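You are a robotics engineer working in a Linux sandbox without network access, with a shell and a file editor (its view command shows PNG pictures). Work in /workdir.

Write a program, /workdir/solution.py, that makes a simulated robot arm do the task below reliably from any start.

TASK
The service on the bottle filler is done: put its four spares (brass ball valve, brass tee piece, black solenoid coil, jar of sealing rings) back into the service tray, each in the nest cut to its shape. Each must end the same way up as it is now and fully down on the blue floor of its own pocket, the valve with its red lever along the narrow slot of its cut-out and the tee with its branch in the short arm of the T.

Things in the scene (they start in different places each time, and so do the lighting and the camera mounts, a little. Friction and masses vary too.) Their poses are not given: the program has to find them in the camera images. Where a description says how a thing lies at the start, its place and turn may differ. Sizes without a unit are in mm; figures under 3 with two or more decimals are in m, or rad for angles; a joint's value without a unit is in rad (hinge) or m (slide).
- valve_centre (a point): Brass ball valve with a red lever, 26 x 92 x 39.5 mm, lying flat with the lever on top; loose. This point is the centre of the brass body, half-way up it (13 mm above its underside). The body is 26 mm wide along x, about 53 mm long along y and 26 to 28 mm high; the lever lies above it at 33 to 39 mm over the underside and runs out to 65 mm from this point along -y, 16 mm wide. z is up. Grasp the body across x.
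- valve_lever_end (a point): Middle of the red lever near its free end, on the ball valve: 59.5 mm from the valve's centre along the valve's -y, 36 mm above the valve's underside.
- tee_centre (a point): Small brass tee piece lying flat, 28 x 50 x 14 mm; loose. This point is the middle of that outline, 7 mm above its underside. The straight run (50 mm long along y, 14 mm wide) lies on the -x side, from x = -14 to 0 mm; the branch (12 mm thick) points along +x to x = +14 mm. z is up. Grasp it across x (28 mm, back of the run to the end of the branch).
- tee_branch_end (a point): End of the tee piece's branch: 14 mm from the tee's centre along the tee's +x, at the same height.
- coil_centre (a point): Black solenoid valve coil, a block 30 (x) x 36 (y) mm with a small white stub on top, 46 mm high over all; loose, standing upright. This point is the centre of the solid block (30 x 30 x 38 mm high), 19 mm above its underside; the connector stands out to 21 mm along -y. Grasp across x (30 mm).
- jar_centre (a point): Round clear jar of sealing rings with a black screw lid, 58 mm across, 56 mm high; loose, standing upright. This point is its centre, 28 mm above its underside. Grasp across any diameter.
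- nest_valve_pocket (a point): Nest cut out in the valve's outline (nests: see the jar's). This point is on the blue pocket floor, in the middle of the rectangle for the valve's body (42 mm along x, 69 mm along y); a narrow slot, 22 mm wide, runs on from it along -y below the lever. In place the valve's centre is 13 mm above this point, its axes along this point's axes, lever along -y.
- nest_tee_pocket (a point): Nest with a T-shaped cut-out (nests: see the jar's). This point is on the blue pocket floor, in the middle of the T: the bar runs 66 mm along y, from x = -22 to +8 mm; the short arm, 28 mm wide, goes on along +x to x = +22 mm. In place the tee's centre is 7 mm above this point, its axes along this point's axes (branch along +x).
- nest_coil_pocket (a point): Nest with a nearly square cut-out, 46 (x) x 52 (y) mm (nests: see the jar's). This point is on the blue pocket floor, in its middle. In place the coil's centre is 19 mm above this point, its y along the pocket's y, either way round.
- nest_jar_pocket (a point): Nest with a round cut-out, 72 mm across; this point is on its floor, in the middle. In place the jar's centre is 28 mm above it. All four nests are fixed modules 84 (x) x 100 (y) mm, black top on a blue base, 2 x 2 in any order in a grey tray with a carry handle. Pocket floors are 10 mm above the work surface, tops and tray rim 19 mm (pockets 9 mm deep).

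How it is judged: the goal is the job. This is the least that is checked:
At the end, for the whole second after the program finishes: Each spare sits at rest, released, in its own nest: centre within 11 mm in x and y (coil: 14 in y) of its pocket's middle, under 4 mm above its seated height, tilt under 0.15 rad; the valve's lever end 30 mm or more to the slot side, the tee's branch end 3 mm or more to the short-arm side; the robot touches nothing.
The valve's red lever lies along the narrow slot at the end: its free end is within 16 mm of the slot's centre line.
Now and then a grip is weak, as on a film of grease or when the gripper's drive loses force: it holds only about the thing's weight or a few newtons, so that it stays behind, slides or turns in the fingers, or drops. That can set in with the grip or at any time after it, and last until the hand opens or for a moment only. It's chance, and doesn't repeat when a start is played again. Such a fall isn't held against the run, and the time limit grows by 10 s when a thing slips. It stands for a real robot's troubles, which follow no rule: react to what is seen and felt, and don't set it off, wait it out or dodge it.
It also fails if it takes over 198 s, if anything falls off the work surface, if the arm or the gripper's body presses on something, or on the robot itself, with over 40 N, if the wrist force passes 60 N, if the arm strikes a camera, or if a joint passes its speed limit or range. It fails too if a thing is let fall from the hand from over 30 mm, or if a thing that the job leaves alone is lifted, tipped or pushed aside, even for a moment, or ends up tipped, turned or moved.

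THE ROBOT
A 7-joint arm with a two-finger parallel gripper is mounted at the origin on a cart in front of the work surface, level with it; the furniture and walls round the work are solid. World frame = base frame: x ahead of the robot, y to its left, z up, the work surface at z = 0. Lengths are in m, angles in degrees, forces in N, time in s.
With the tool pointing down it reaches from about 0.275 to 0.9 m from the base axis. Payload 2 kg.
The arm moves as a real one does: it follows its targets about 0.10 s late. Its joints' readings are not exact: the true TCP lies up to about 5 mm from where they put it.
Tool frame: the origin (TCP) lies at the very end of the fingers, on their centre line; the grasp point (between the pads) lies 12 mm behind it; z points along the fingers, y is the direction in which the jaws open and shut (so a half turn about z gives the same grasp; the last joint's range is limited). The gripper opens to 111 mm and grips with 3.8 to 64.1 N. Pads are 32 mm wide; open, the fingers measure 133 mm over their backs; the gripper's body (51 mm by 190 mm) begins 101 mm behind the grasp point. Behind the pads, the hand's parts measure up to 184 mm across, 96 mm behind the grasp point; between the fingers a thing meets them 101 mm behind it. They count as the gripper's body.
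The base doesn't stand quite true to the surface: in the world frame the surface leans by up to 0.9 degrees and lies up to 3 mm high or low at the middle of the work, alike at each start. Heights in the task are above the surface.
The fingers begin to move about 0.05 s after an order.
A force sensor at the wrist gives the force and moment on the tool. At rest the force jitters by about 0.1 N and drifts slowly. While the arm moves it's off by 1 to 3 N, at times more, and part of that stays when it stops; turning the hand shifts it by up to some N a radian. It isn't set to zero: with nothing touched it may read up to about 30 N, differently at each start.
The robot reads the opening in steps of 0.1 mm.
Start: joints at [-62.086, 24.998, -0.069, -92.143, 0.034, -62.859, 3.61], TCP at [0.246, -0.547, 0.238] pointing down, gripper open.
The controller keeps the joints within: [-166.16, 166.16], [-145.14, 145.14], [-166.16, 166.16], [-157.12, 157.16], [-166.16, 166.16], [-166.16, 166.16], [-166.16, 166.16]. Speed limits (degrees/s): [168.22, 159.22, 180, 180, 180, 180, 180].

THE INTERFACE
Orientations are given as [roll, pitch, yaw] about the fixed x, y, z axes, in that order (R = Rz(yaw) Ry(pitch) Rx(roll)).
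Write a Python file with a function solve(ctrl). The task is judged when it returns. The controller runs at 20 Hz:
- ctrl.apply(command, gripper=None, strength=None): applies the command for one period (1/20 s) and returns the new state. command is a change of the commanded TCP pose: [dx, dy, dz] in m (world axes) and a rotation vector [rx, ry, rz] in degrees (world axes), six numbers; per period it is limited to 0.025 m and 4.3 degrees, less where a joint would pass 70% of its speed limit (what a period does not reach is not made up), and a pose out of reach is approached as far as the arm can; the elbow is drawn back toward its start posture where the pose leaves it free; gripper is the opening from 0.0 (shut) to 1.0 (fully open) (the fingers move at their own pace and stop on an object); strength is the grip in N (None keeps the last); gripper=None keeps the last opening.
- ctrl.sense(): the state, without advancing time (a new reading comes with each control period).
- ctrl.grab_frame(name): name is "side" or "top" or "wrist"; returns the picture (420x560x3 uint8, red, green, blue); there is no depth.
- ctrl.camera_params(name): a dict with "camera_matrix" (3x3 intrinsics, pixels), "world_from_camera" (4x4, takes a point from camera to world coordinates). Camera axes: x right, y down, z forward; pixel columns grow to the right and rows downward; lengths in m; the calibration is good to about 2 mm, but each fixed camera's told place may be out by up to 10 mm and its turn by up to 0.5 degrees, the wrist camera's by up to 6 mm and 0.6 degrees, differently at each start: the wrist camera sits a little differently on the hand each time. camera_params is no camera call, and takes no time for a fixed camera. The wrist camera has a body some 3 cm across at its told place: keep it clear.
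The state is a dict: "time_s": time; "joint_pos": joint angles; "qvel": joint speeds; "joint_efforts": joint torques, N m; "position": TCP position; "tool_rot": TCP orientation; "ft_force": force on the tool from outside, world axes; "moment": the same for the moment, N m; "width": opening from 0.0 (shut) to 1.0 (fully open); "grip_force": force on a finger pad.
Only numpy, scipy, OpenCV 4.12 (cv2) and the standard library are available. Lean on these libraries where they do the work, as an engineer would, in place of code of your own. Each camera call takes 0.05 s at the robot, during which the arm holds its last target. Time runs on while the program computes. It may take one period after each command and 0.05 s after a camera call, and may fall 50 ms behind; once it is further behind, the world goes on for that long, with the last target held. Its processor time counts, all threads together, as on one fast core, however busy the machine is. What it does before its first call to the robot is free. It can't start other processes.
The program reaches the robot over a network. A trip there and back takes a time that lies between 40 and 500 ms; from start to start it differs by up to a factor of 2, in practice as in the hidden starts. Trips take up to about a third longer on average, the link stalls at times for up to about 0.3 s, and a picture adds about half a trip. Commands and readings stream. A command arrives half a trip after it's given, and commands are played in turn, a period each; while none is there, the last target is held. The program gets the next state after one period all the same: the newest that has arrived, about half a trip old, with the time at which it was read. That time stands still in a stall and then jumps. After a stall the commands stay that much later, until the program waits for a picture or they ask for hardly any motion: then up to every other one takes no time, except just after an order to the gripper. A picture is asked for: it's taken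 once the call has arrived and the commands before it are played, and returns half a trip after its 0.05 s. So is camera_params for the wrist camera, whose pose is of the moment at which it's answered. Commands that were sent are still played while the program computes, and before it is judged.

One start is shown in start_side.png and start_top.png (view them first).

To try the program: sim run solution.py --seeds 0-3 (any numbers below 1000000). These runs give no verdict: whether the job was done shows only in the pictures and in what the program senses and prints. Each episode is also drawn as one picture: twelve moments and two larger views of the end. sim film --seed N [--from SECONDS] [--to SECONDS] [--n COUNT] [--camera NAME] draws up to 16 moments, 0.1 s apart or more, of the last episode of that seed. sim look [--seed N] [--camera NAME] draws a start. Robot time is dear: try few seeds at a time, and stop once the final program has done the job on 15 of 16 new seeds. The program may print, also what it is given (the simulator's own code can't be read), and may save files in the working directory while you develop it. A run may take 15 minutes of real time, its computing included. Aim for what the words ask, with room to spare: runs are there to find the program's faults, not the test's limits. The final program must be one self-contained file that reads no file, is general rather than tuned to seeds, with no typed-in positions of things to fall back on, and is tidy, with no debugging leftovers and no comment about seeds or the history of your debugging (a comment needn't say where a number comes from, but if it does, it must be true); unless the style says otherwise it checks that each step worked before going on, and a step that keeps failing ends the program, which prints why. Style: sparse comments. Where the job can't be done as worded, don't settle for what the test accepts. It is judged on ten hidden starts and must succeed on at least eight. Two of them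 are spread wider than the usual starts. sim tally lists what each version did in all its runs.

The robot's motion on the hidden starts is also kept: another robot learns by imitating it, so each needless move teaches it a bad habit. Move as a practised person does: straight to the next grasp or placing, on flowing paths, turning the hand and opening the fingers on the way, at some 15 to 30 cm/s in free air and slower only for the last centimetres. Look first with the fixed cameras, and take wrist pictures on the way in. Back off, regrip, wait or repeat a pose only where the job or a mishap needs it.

View /workdir/start_side.png

View /workdir/start_top.png

```bash
cd /workdir; ls -la; sim --help; sim run --help; sim look --help; sim film --help; nproc; python3 -V
```

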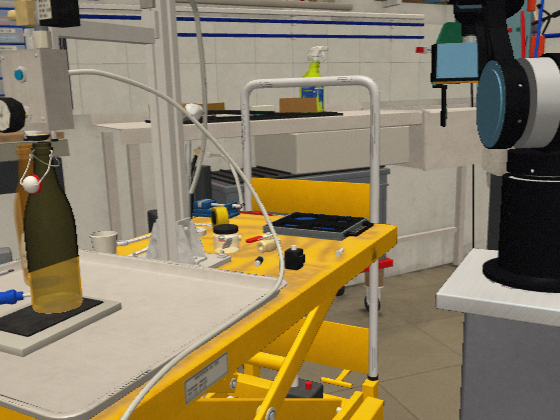

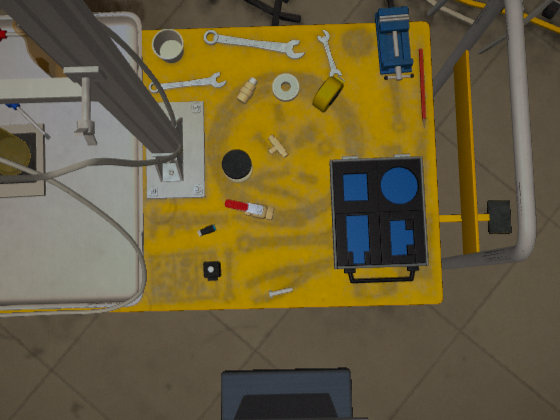

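```text
total 720
drwxr-xr-x  3 agent agent   4096 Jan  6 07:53 .
drwxr-xr-x 23 root  root    4096 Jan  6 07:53 ..
drwxr-xr-x  2 agent agent   4096 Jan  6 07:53 pics
-rw-r--r--  1 agent agent 390000 Jan  1  1970 start_side.png
-rw-r--r--  1 agent agent 328047 Jan  1  1970 start_top.png
usage: sim [-h] {run,look,film,tally} ...

positional arguments:
  {run,look,film,tally}

options:
  -h, --help            show this help message and exit
usage: sim run [-h] [--seeds SEEDS] [--film] program

positional arguments:
  program

options:
  -h, --help     show this help message and exit
  --seeds SEEDS
  --film
usage: sim look [-h] [--seed SEED] [--camera CAMERA]

options:
  -h, --help       show this help message and exit
  --seed SEED
  --camera CAMERA
usage: sim film [-h] [--seed SEED] [--from START] [--to STOP] [--n N]
                [--camera CAMERA]

options:
  -h, --help       show this help message and exit
  --seed SEED
  --from START
  --to STOP
  --n N
  --camera CAMERA
4
Python 3.13.15
```

```bash
cd /workdir; for s in 0 1 2 3 4 5; do sim look --seed $s --camera top; done; sim look --seed 0 --camera wrist; sim look --seed 1; ls -la pics; python3 -c "import cv2,scipy,numpy;print(cv2.__version__,scipy.__version__,numpy.__version__)"; python3 -c "import matplotlib"; sim tally
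```

```text
picture: /workdir/pics/look_1.png
picture: /workdir/pics/look_2.png
picture: /workdir/pics/look_3.png
picture: /workdir/pics/look_4.png
picture: /workdir/pics/look_5.png
picture: /workdir/pics/look_6.png
picture: /workdir/pics/look_7.png
picture: /workdir/pics/look_8.png
total 2592
drwxr-xr-x 2 agent agent   4096 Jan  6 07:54 .
drwxr-xr-x 3 agent agent   4096 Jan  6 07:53 ..
-rw-r--r-- 1 agent agent 329484 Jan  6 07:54 look_1.png
-rw-r--r-- 1 agent agent 328127 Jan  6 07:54 look_2.png
-rw-r--r-- 1 agent agent 332176 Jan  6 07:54 look_3.png
-rw-r--r-- 1 agent agent 327025 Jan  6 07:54 look_4.png
-rw-r--r-- 1 agent agent 331308 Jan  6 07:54 look_5.png
-rw-r--r-- 1 agent agent 329539 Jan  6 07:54 look_6.png
-rw-r--r-- 1 agent agent 259010 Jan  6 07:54 look_7.png
-rw-r--r-- 1 agent agent 389734 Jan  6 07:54 look_8.png
4.12.0 1.16.1 2.3.5
no runs yet
Traceback (most recent call last):
  File "<string>", line 1, in <module>
    import matplotlib
ModuleNotFoundError: No module named 'matplotlib'
```

```bash
cd /workdir; python3 -c "
import cv2,numpy as np
im=[cv2.imread(f'pics/look_{i}.png') for i in range(1,7)]
print(im[0].shape)
cv2.imwrite('m.png',np.vstack([np.hstack(im[:3]),np.hstack(im[3:])]))"
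```

View /workdir/m.png

View /workdir/pics/look_7.png

```text
(420, 560, 3)
```

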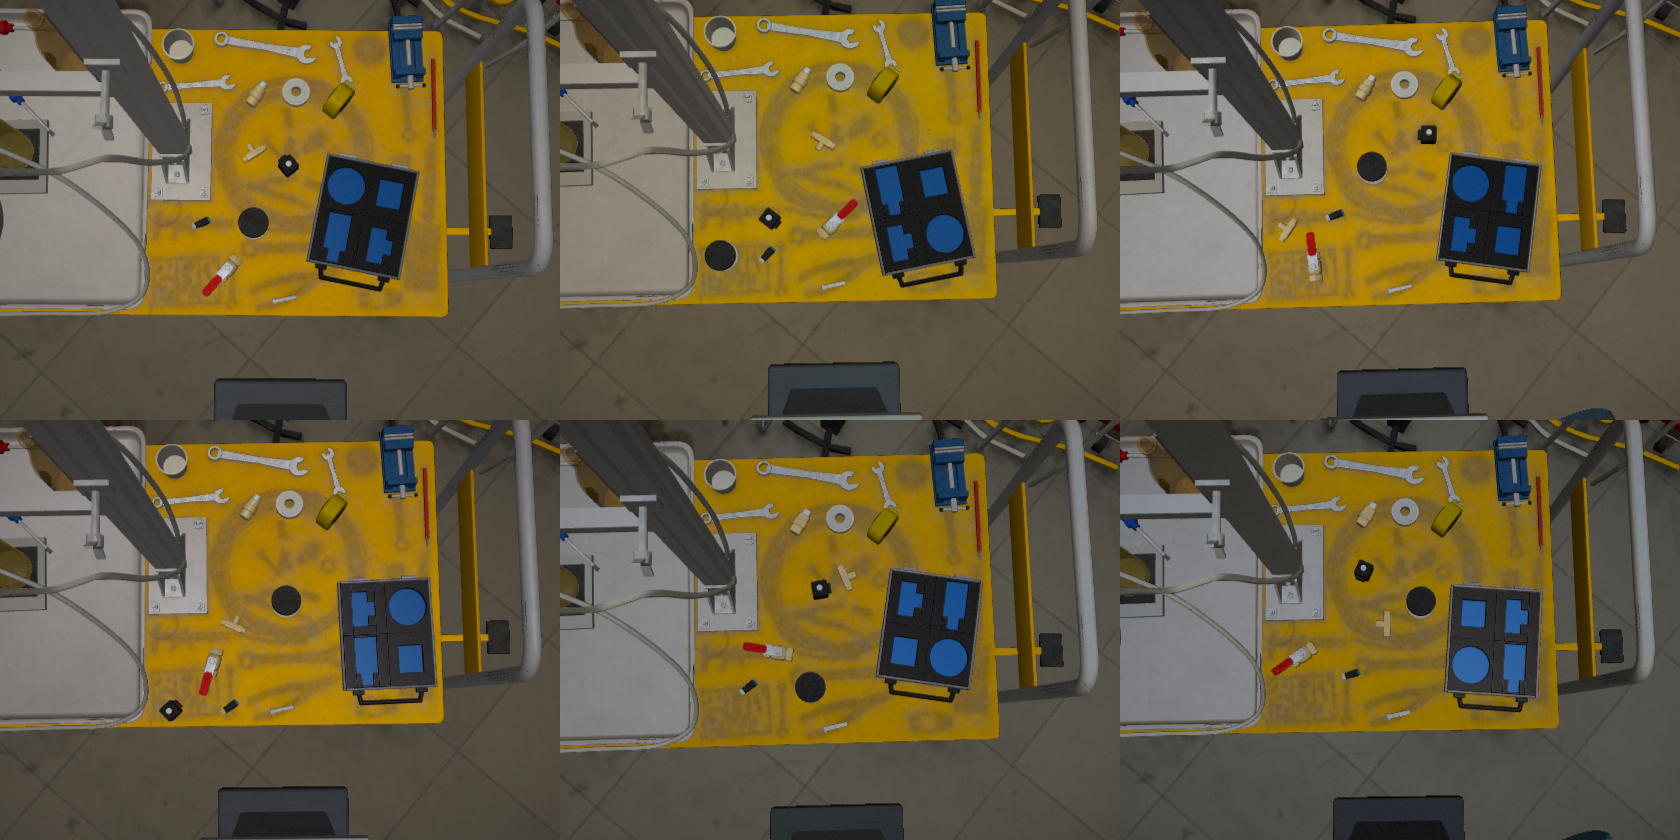

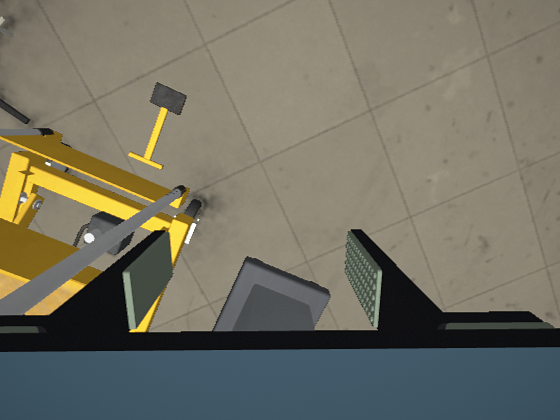

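```bash
cd /workdir; mkdir -p d; cat > probe.py <<'E'
import numpy as np, pickle, time
def solve(ctrl):
    np.set_printoptions(precision=4,suppress=True)
    s=ctrl.sense(); print(s)
    out={}
    for n in ('top','side','wrist'):
        t=ctrl.sense()['time_s']
        p=ctrl.camera_params(n); out[n]=(ctrl.grab_frame(n),p)
        print(n,p, t, ctrl.sense()['time_s'])
    out['s']=s
    pickle.dump(out,open('d/probe_%d.pkl'%(time.time()*1000),'wb'))
E
sim run probe.py --seeds 0-1; ls d pics
```

```text
seed 0: ran (3.29 s)
  peaks (forces smoothed over 0.04 s; joint_speed as a share of its limit): {'wrist_N': 0.03, 'joint_speed': 0.0}
  printed:
    {'time_s': 0.0, 'joint_pos': array([-62.0858,  24.9976,  -0.063 , -92.1887,   0.042 , -62.8625,
             3.6113]), 'qvel': array([-0.0413, -0.0098, -0.0168,  0.0084,  0.013 ,  0.0542,  0.0166]), 'joint_efforts': array([ -0.5257, -45.107 ,  -2.2526,  13.8856,  -0.7347,   0.0048,
             0.0038]), 'position': array([ 0.2461, -0.5467,  0.2382]), 'tool_rot': array([-179.9924,    0.0494,  -65.7734]), 'ft_force': array([  9.3608,  18.4081, -30.8602]), 'moment': array([ 0.5789, -0.024 ,  0.1581]), 'grip_force': 0.0, 'width': 1.0000539665407449}
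    top {'camera_matrix': array([[717.5087,   0.    , 274.3889],
           [  0.    , 717.5087, 209.7202],
           [  0.    ,   0.    ,   1.    ]]), 'world_from_camera': array([[-0.0002, -0.9919,  0.1274,  0.3914],
           [-1.    ,  0.0007,  0.0038,  0.0144],
           [-0.0039, -0.1274, -0.9918,  1.3665],
           [ 0.    ,  0.    ,  0.    ,  1.    ]])} 0.0 0.3667
    side {'camera_matrix': array([[586.347 ,   0.    , 274.8432],
           [  0.    , 586.347 , 223.5102],
           [  0.    ,   0.    ,   1.    ]]), 'world_from_camera': array([[-0.8732, -0.0821,  0.4804, -0.1031],
           [-0.4866,  0.2017, -0.85  ,  1.1278],
           [-0.0271, -0.976 , -0.216 ,  0.341 ],
           [ 0.    ,  0.    ,  0.    ,  1.    ]])} 0.3667 0.9417
    wrist {'camera_matrix': array([[323.5038,   0.    , 274.1567],
           [  0.    , 323.5038, 206.6157],
           [  0.    ,   0.    ,   1.    ]]), 'world_from_camera': array([[-0.9113, -0.4003, -0.0965,  0.2659],
           [-0.4118,  0.8857,  0.2143, -0.6199],
           [-0.0003,  0.235 , -0.972 ,  0.4347],
           [ 0.    ,  0.    ,  0.    ,  1.    ]])} 0.9417 1.8
seed 1: ran (3.26 s)
  peaks (forces smoothed over 0.04 s; joint_speed as a share of its limit): {'wrist_N': 0.03, 'joint_speed': 0.0}
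  printed:
    {'time_s': 0.0, 'joint_pos': array([-62.0847,  24.9987,  -0.0645, -92.1898,   0.0423, -62.8595,
             3.6092]), 'qvel': array([-0.0354,  0.0051,  0.0599,  0.0432,  0.0181,  0.0237,  0.0281]), 'joint_efforts': array([ -0.5251, -45.103 ,  -2.2507,  13.8904,  -0.7311,   0.0063,
             0.0037]), 'position': array([ 0.2461, -0.5467,  0.2382]), 'tool_rot': array([-179.9927,    0.0486,  -65.7717]), 'ft_force': array([  2.8564, -17.2519,  -7.9497]), 'moment': array([ 0.0485, -0.0097,  0.0118]), 'grip_force': 0.0, 'width': 1.0000539665407449}
    top {'camera_matrix': array([[717.5087,   0.    , 274.3889],
           [  0.    , 717.5087, 209.7202],
           [  0.    ,   0.    ,   1.    ]]), 'world_from_camera': array([[-0.0191, -0.9945,  0.1033,  0.3863],
           [-0.9998,  0.0193,  0.0014,  0.0053],
           [-0.0034, -0.1032, -0.9947,  1.3588],
           [ 0.    ,  0.    ,  0.    ,  1.    ]])} 0.0 0.3583
    side {'camera_matrix': array([[586.347 ,   0.    , 274.8432],
           [  0.    , 586.347 , 223.5102],
           [  0.    ,   0.    ,   1.    ]]), 'world_from_camera': array([[-0.8826, -0.0941,  0.4607, -0.0857],
           [-0.4698,  0.2175, -0.8556,  1.1323],
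           [-0.0197, -0.9715, -0.2361,  0.365 ],
           [ 0.    ,  0.    ,  0.    ,  1.    ]])} 0.3583 0.95
    wrist {'camera_matrix': array([[323.5038,   0.    , 274.1567],
           [  0.    , 323.5038, 206.6157],
           [  0.    ,   0.    ,   1.    ]]), 'world_from_camera': array([[-0.9113, -0.4003, -0.0965,  0.2659],
           [-0.4118,  0.8857,  0.2143, -0.6199],
           [-0.0003,  0.235 , -0.972 ,  0.4347],
           [ 0.    ,  0.    ,  0.    ,  1.    ]])} 0.95 1.8
2 run
d:
probe_1799222103070.pkl
probe_1799222103109.pkl

pics:
look_1.png
look_2.png
look_3.png
look_4.png
look_5.png
look_6.png
look_7.png
look_8.png
```

```bash
cd /workdir; for s in $(seq 6 41); do sim look --seed $s --camera top >/dev/null; done; ls pics | wc -l; python3 -c "
import cv2,numpy as np,pickle,glob
im=[cv2.imread(f'pics/look_{i}.png')[20:340,130:450] for i in range(9,45)]
cv2.imwrite('m.png',np.vstack([np.hstack(im[i*6:i*6+6]) for i in range(3)]))
cv2.imwrite('m2.png',np.vstack([np.hstack(im[i*6:i*6+6]) for i in range(3,6)]))
d=pickle.load(open(sorted(glob.glob('d/probe*'))[0],'rb'))
print(d['top'][1])
for n in ('top','side','wrist'): cv2.imwrite(n+'3.png',cv2.resize(d[n][0][...,::-1],None,fx=3,fy=3,interpolation=cv2.INTER_CUBIC))
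"
```

View /workdir/m.png

View /workdir/m2.png

View /workdir/top3.png

View /workdir/side3.png

```text
44
{'camera_matrix': array([[717.5086664 ,   0.        , 274.38890567],
       [  0.        , 717.5086664 , 209.72021515],
       [  0.        ,   0.        ,   1.        ]]), 'world_from_camera': array([[-1.74356079e-04, -9.91854306e-01,  1.27377414e-01,
         3.91413254e-01],
       [-9.99992538e-01,  6.64498220e-04,  3.80546777e-03,
         1.43937593e-02],
       [-3.85911166e-03, -1.27375800e-01, -9.91847021e-01,
         1.36653512e+00],
       [ 0.00000000e+00,  0.00000000e+00,  0.00000000e+00,
         1.00000000e+00]])}
```

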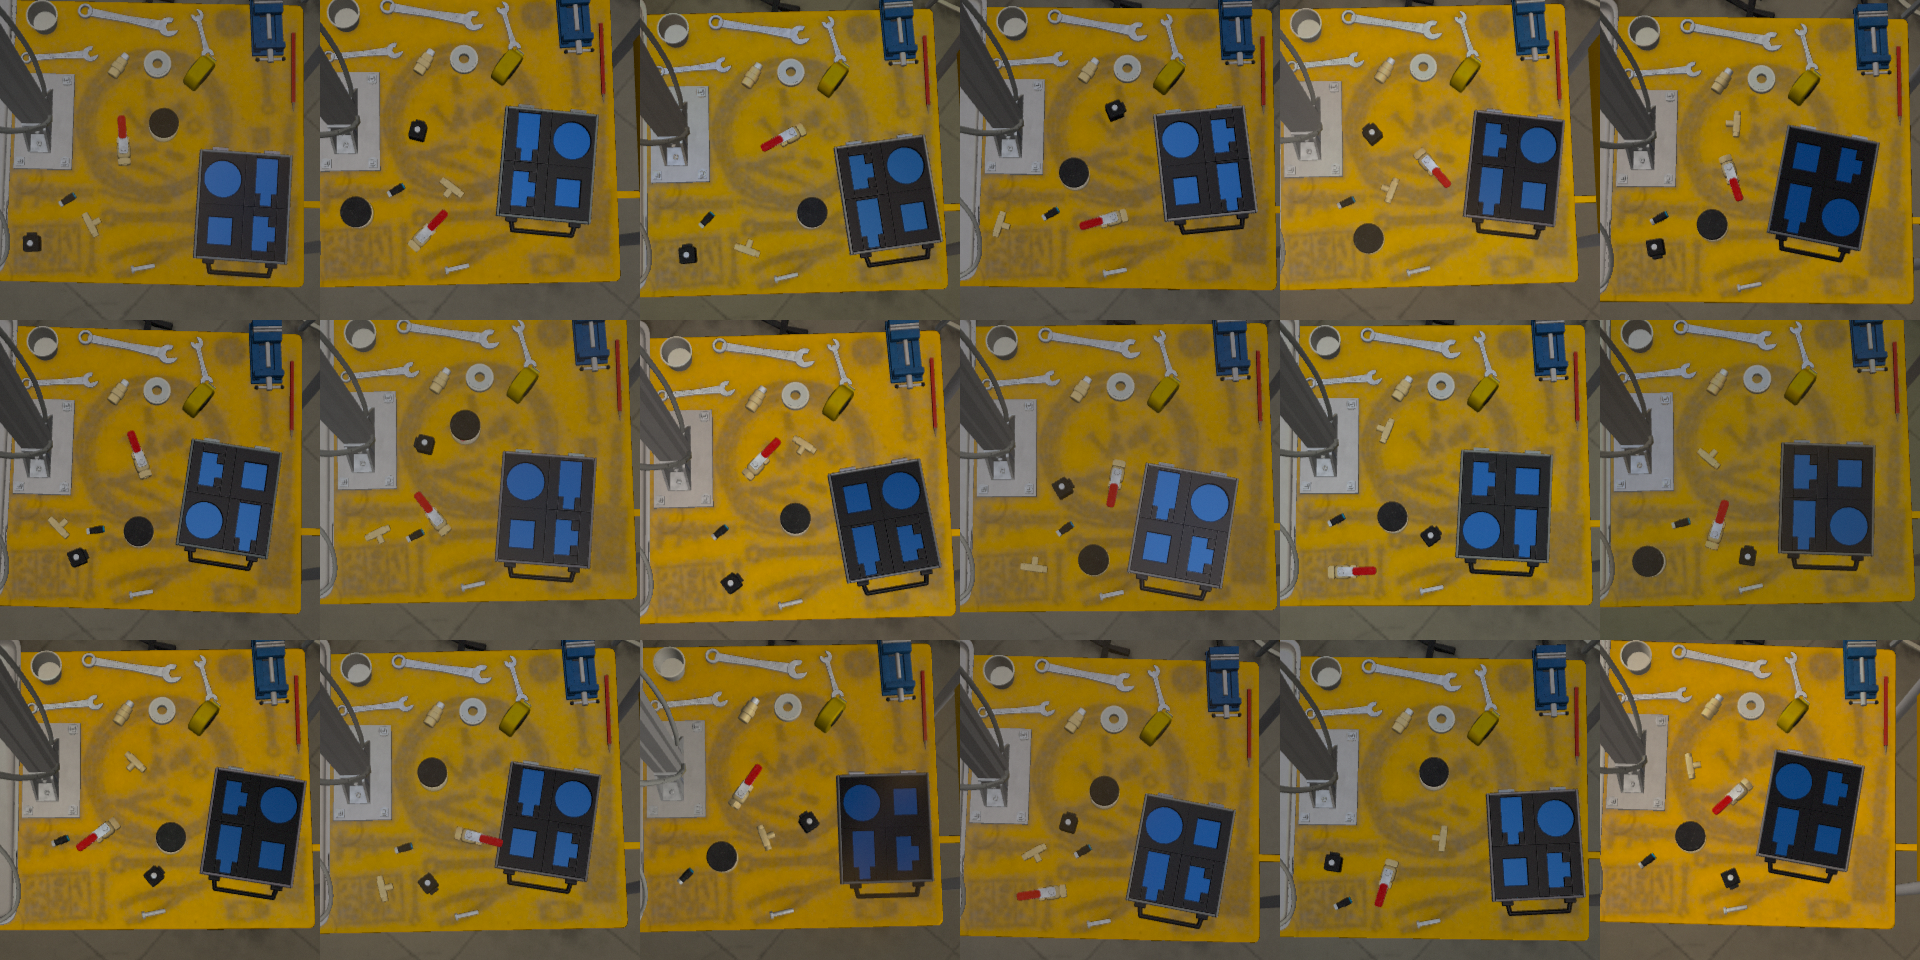

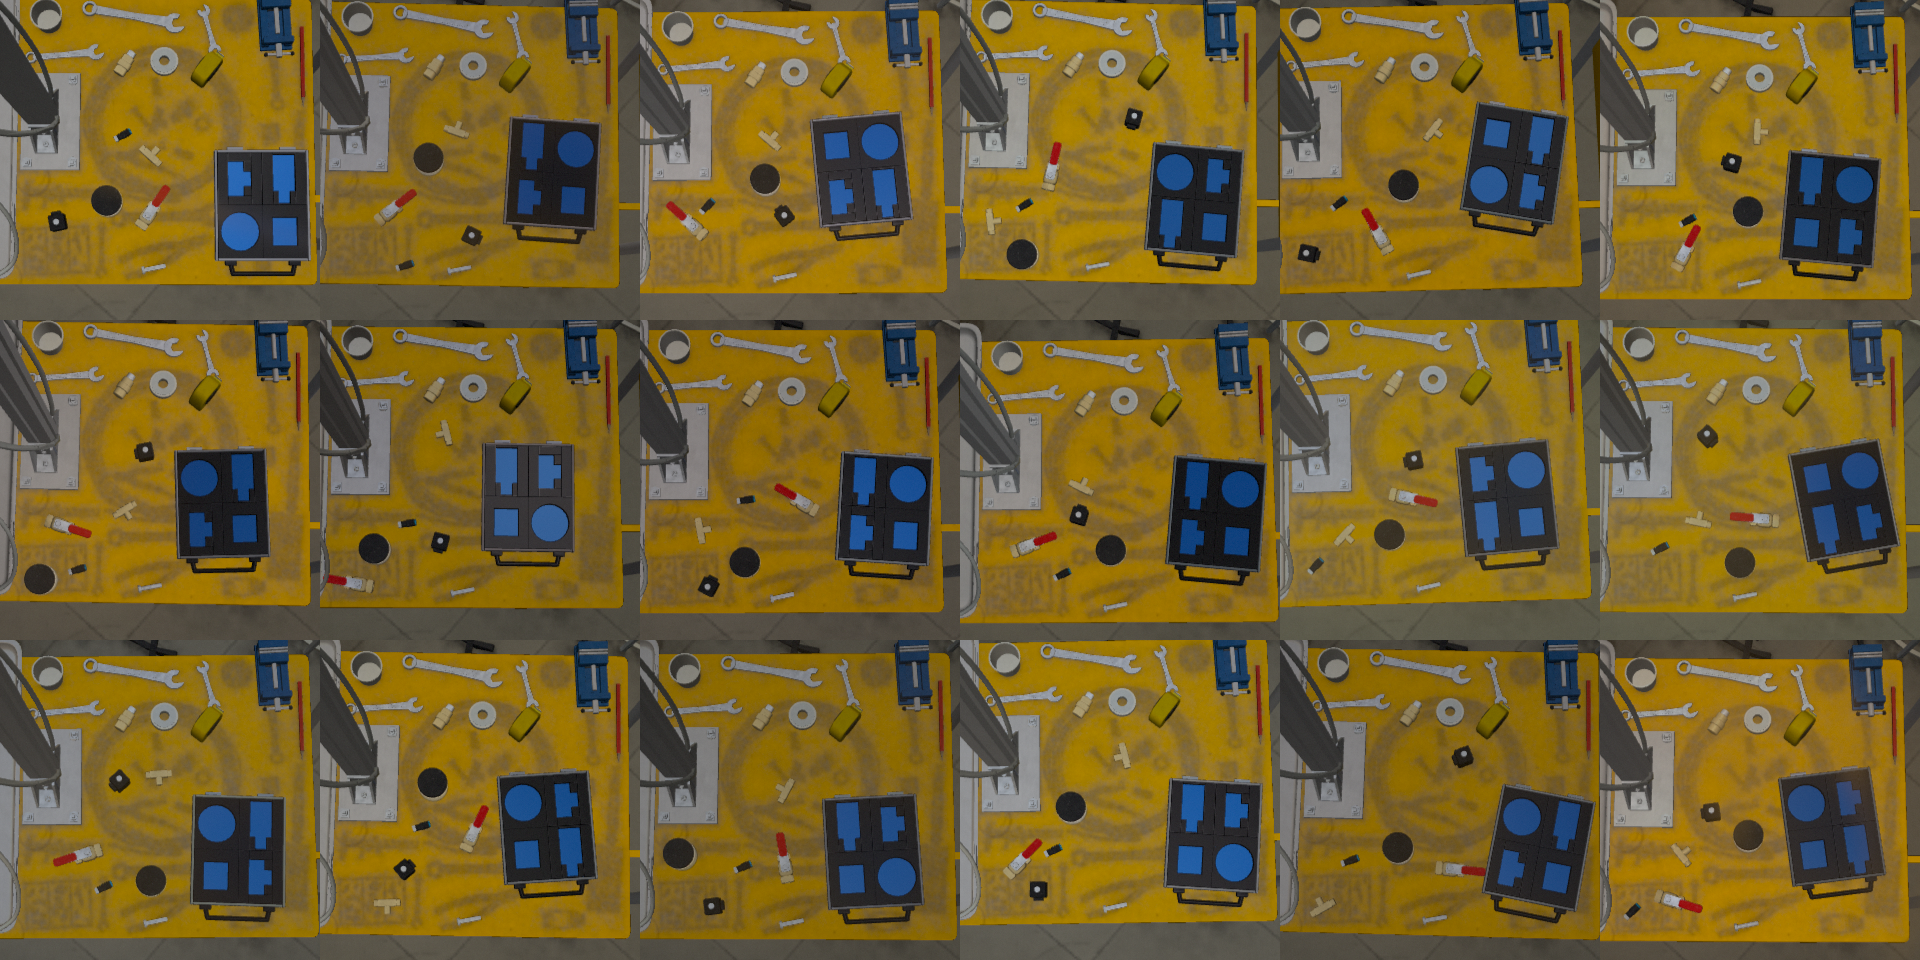

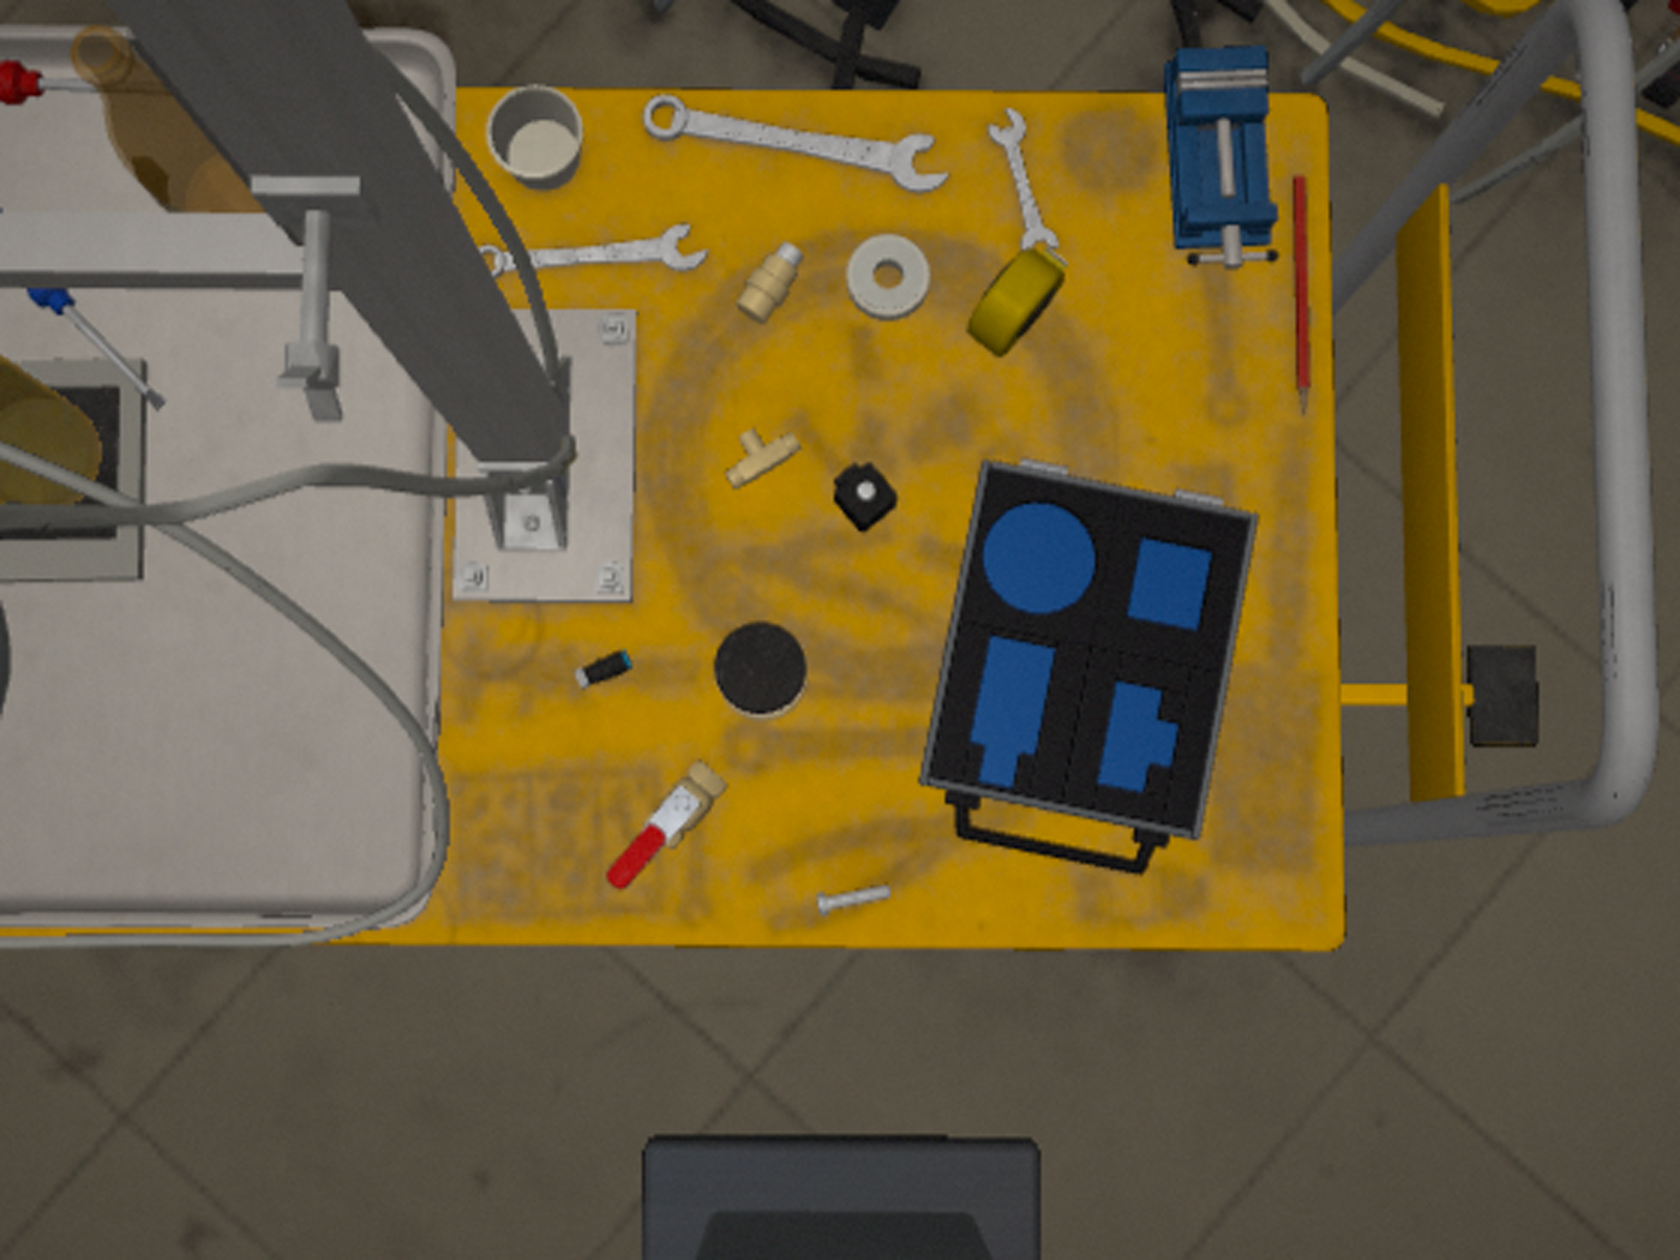

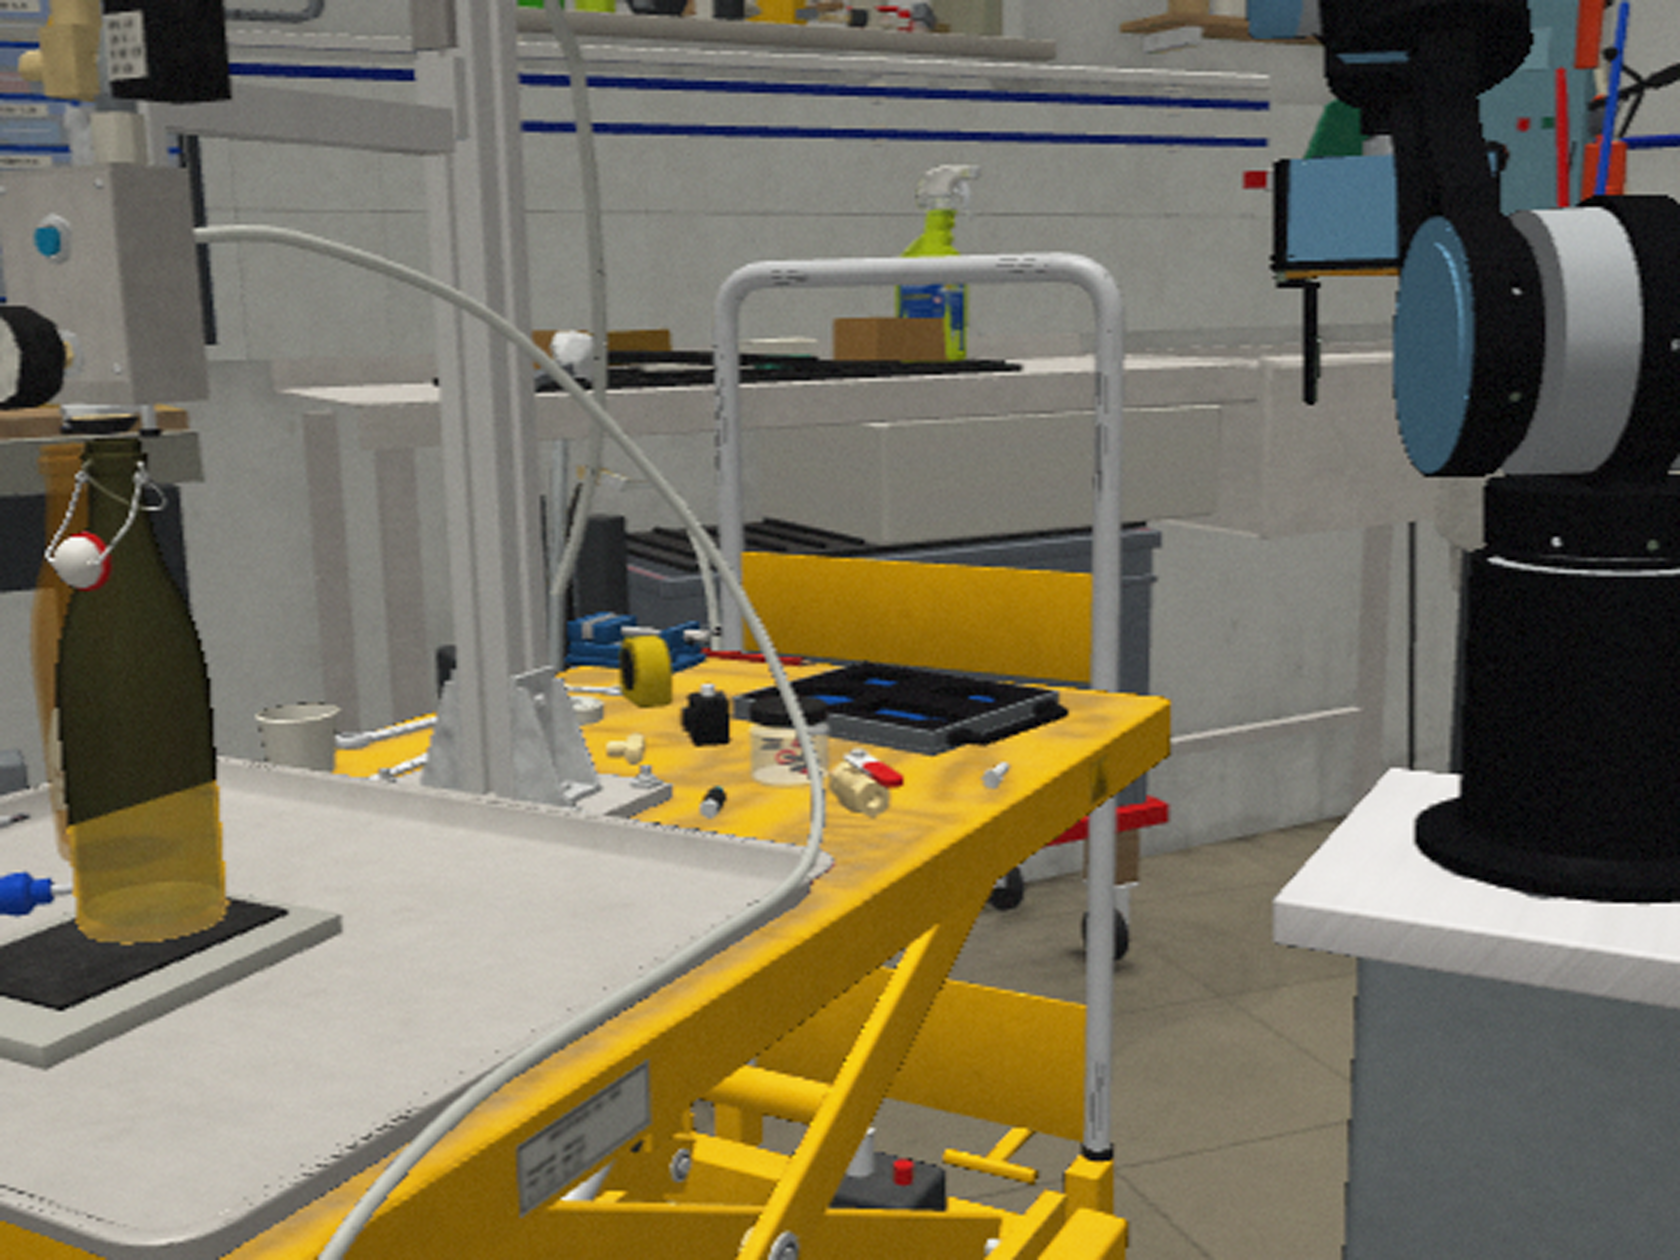

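```bash
cd /workdir; cat > tri.py <<'E'
import numpy as np,pickle,glob
np.set_printoptions(precision=3,suppress=True)
d=pickle.load(open(sorted(glob.glob('d/probe*'))[0],'rb'))
def ray(n,u,v):
    p=d[n][1];T=p['world_from_camera'];r=T[:3,:3]@np.linalg.solve(p['camera_matrix'],[(u-1)/3,(v-1)/3,1]);return T[:3,3],r/np.linalg.norm(r)
def tri(a,b):
    o1,r1=ray('top',*a);o2,r2=ray('side',*b)
    t=np.linalg.lstsq(np.c_[r1,-r2],o2-o1,rcond=None)[0]
    return (o1+t[0]*r1+o2+t[1]*r2)/2, np.linalg.norm(o1+t[0]*r1-o2-t[1]*r2)
def pl(a,z=0):
    o,r=ray('top',*a);return o+r*(z-o[2])/r[2]
print('handle near corner',tri((1620,800),(1098,278)))
print('handle far corner',tri((1600,10),(738,285)))
print('coil stub',tri((866,490),(708,688)))
print('table corner',tri((1343,948),(1168,700)))
for n,a in dict(plate1=(633,600),plate2=(635,311),plate3=(455,600),drip=(440,900),col=(565,465),col2=(475,462),gus=(565,548),fit=(770,280),tape=(888,277),ytape=(1000,350),screw=(850,898),tee=(760,455),tl=(460,90),tr=(1325,95),wr=(690,250),vise=(1230,265)).items(): print(n,pl(a))
side=np.array([(200,235),(300,240),(400,275),(500,325),(580,392),(660,480),(730,580),(780,670),(812,750),(820,820),(800,880),(740,925)],float)
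ss=np.vstack([np.linspace(side[i],side[i+1],30) for i in range(len(side)-1)])
for a in [(0,450),(100,495),(200,545),(300,615),(380,695),(425,760),(442,830),(420,895),(340,932)]:
    r=[tri(a,b) for b in ss];print('cable',a,min(r,key=lambda x:x[1]))
E
python3 tri.py
```

View /workdir/wrist3.png

```text
handle near corner (array([ 0.447, -0.358,  0.339]), np.float64(0.01183833352966329))
handle far corner (array([ 0.832, -0.369,  0.341]), np.float64(0.004877262037142927))
coil stub (array([ 0.65 , -0.008,  0.03 ]), np.float64(0.005777310001977168))
table corner (array([ 0.367, -0.31 , -0.021]), np.float64(0.003766491990207752))
plate1 [0.586 0.142 0.   ]
plate2 [0.777 0.143 0.   ]
plate3 [0.587 0.257 0.   ]
drip [0.396 0.262 0.   ]
col [0.675 0.187 0.   ]
col2 [0.677 0.246 0.   ]
gus [0.62  0.186 0.   ]
fit [0.798 0.055 0.   ]
tape [ 0.8   -0.022  0.   ]
ytape [ 0.751 -0.095  0.   ]
screw [0.397 0.003 0.   ]
tee [0.681 0.061 0.   ]
tl [0.928 0.261 0.   ]
tr [ 0.923 -0.311 -0.   ]
wr [0.818 0.107 0.   ]
vise [ 0.807 -0.246  0.   ]
cable (0, 450) (array([0.606, 0.409, 0.366]), np.float64(0.0006807039102829594))
cable (100, 495) (array([0.588, 0.366, 0.349]), np.float64(0.0004916661686756224))
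cable (200, 545) (array([0.567, 0.325, 0.326]), np.float64(0.00038533789085006974))
cable (300, 615) (array([0.538, 0.285, 0.285]), np.float64(0.0002601390312264632))
cable (380, 695) (array([0.503, 0.255, 0.229]), np.float64(3.406372410821048e-05))
cable (425, 760) (array([0.472, 0.24 , 0.177]), np.float64(0.00032080901883876483))
cable (442, 830) (array([0.435, 0.24 , 0.121]), np.float64(0.00034981296961303674))
cable (420, 895) (array([0.398, 0.26 , 0.074]), np.float64(0.00010016680028198745))
cable (340, 932) (array([0.376, 0.321, 0.013]), np.float64(0.00022358756985278323))
```

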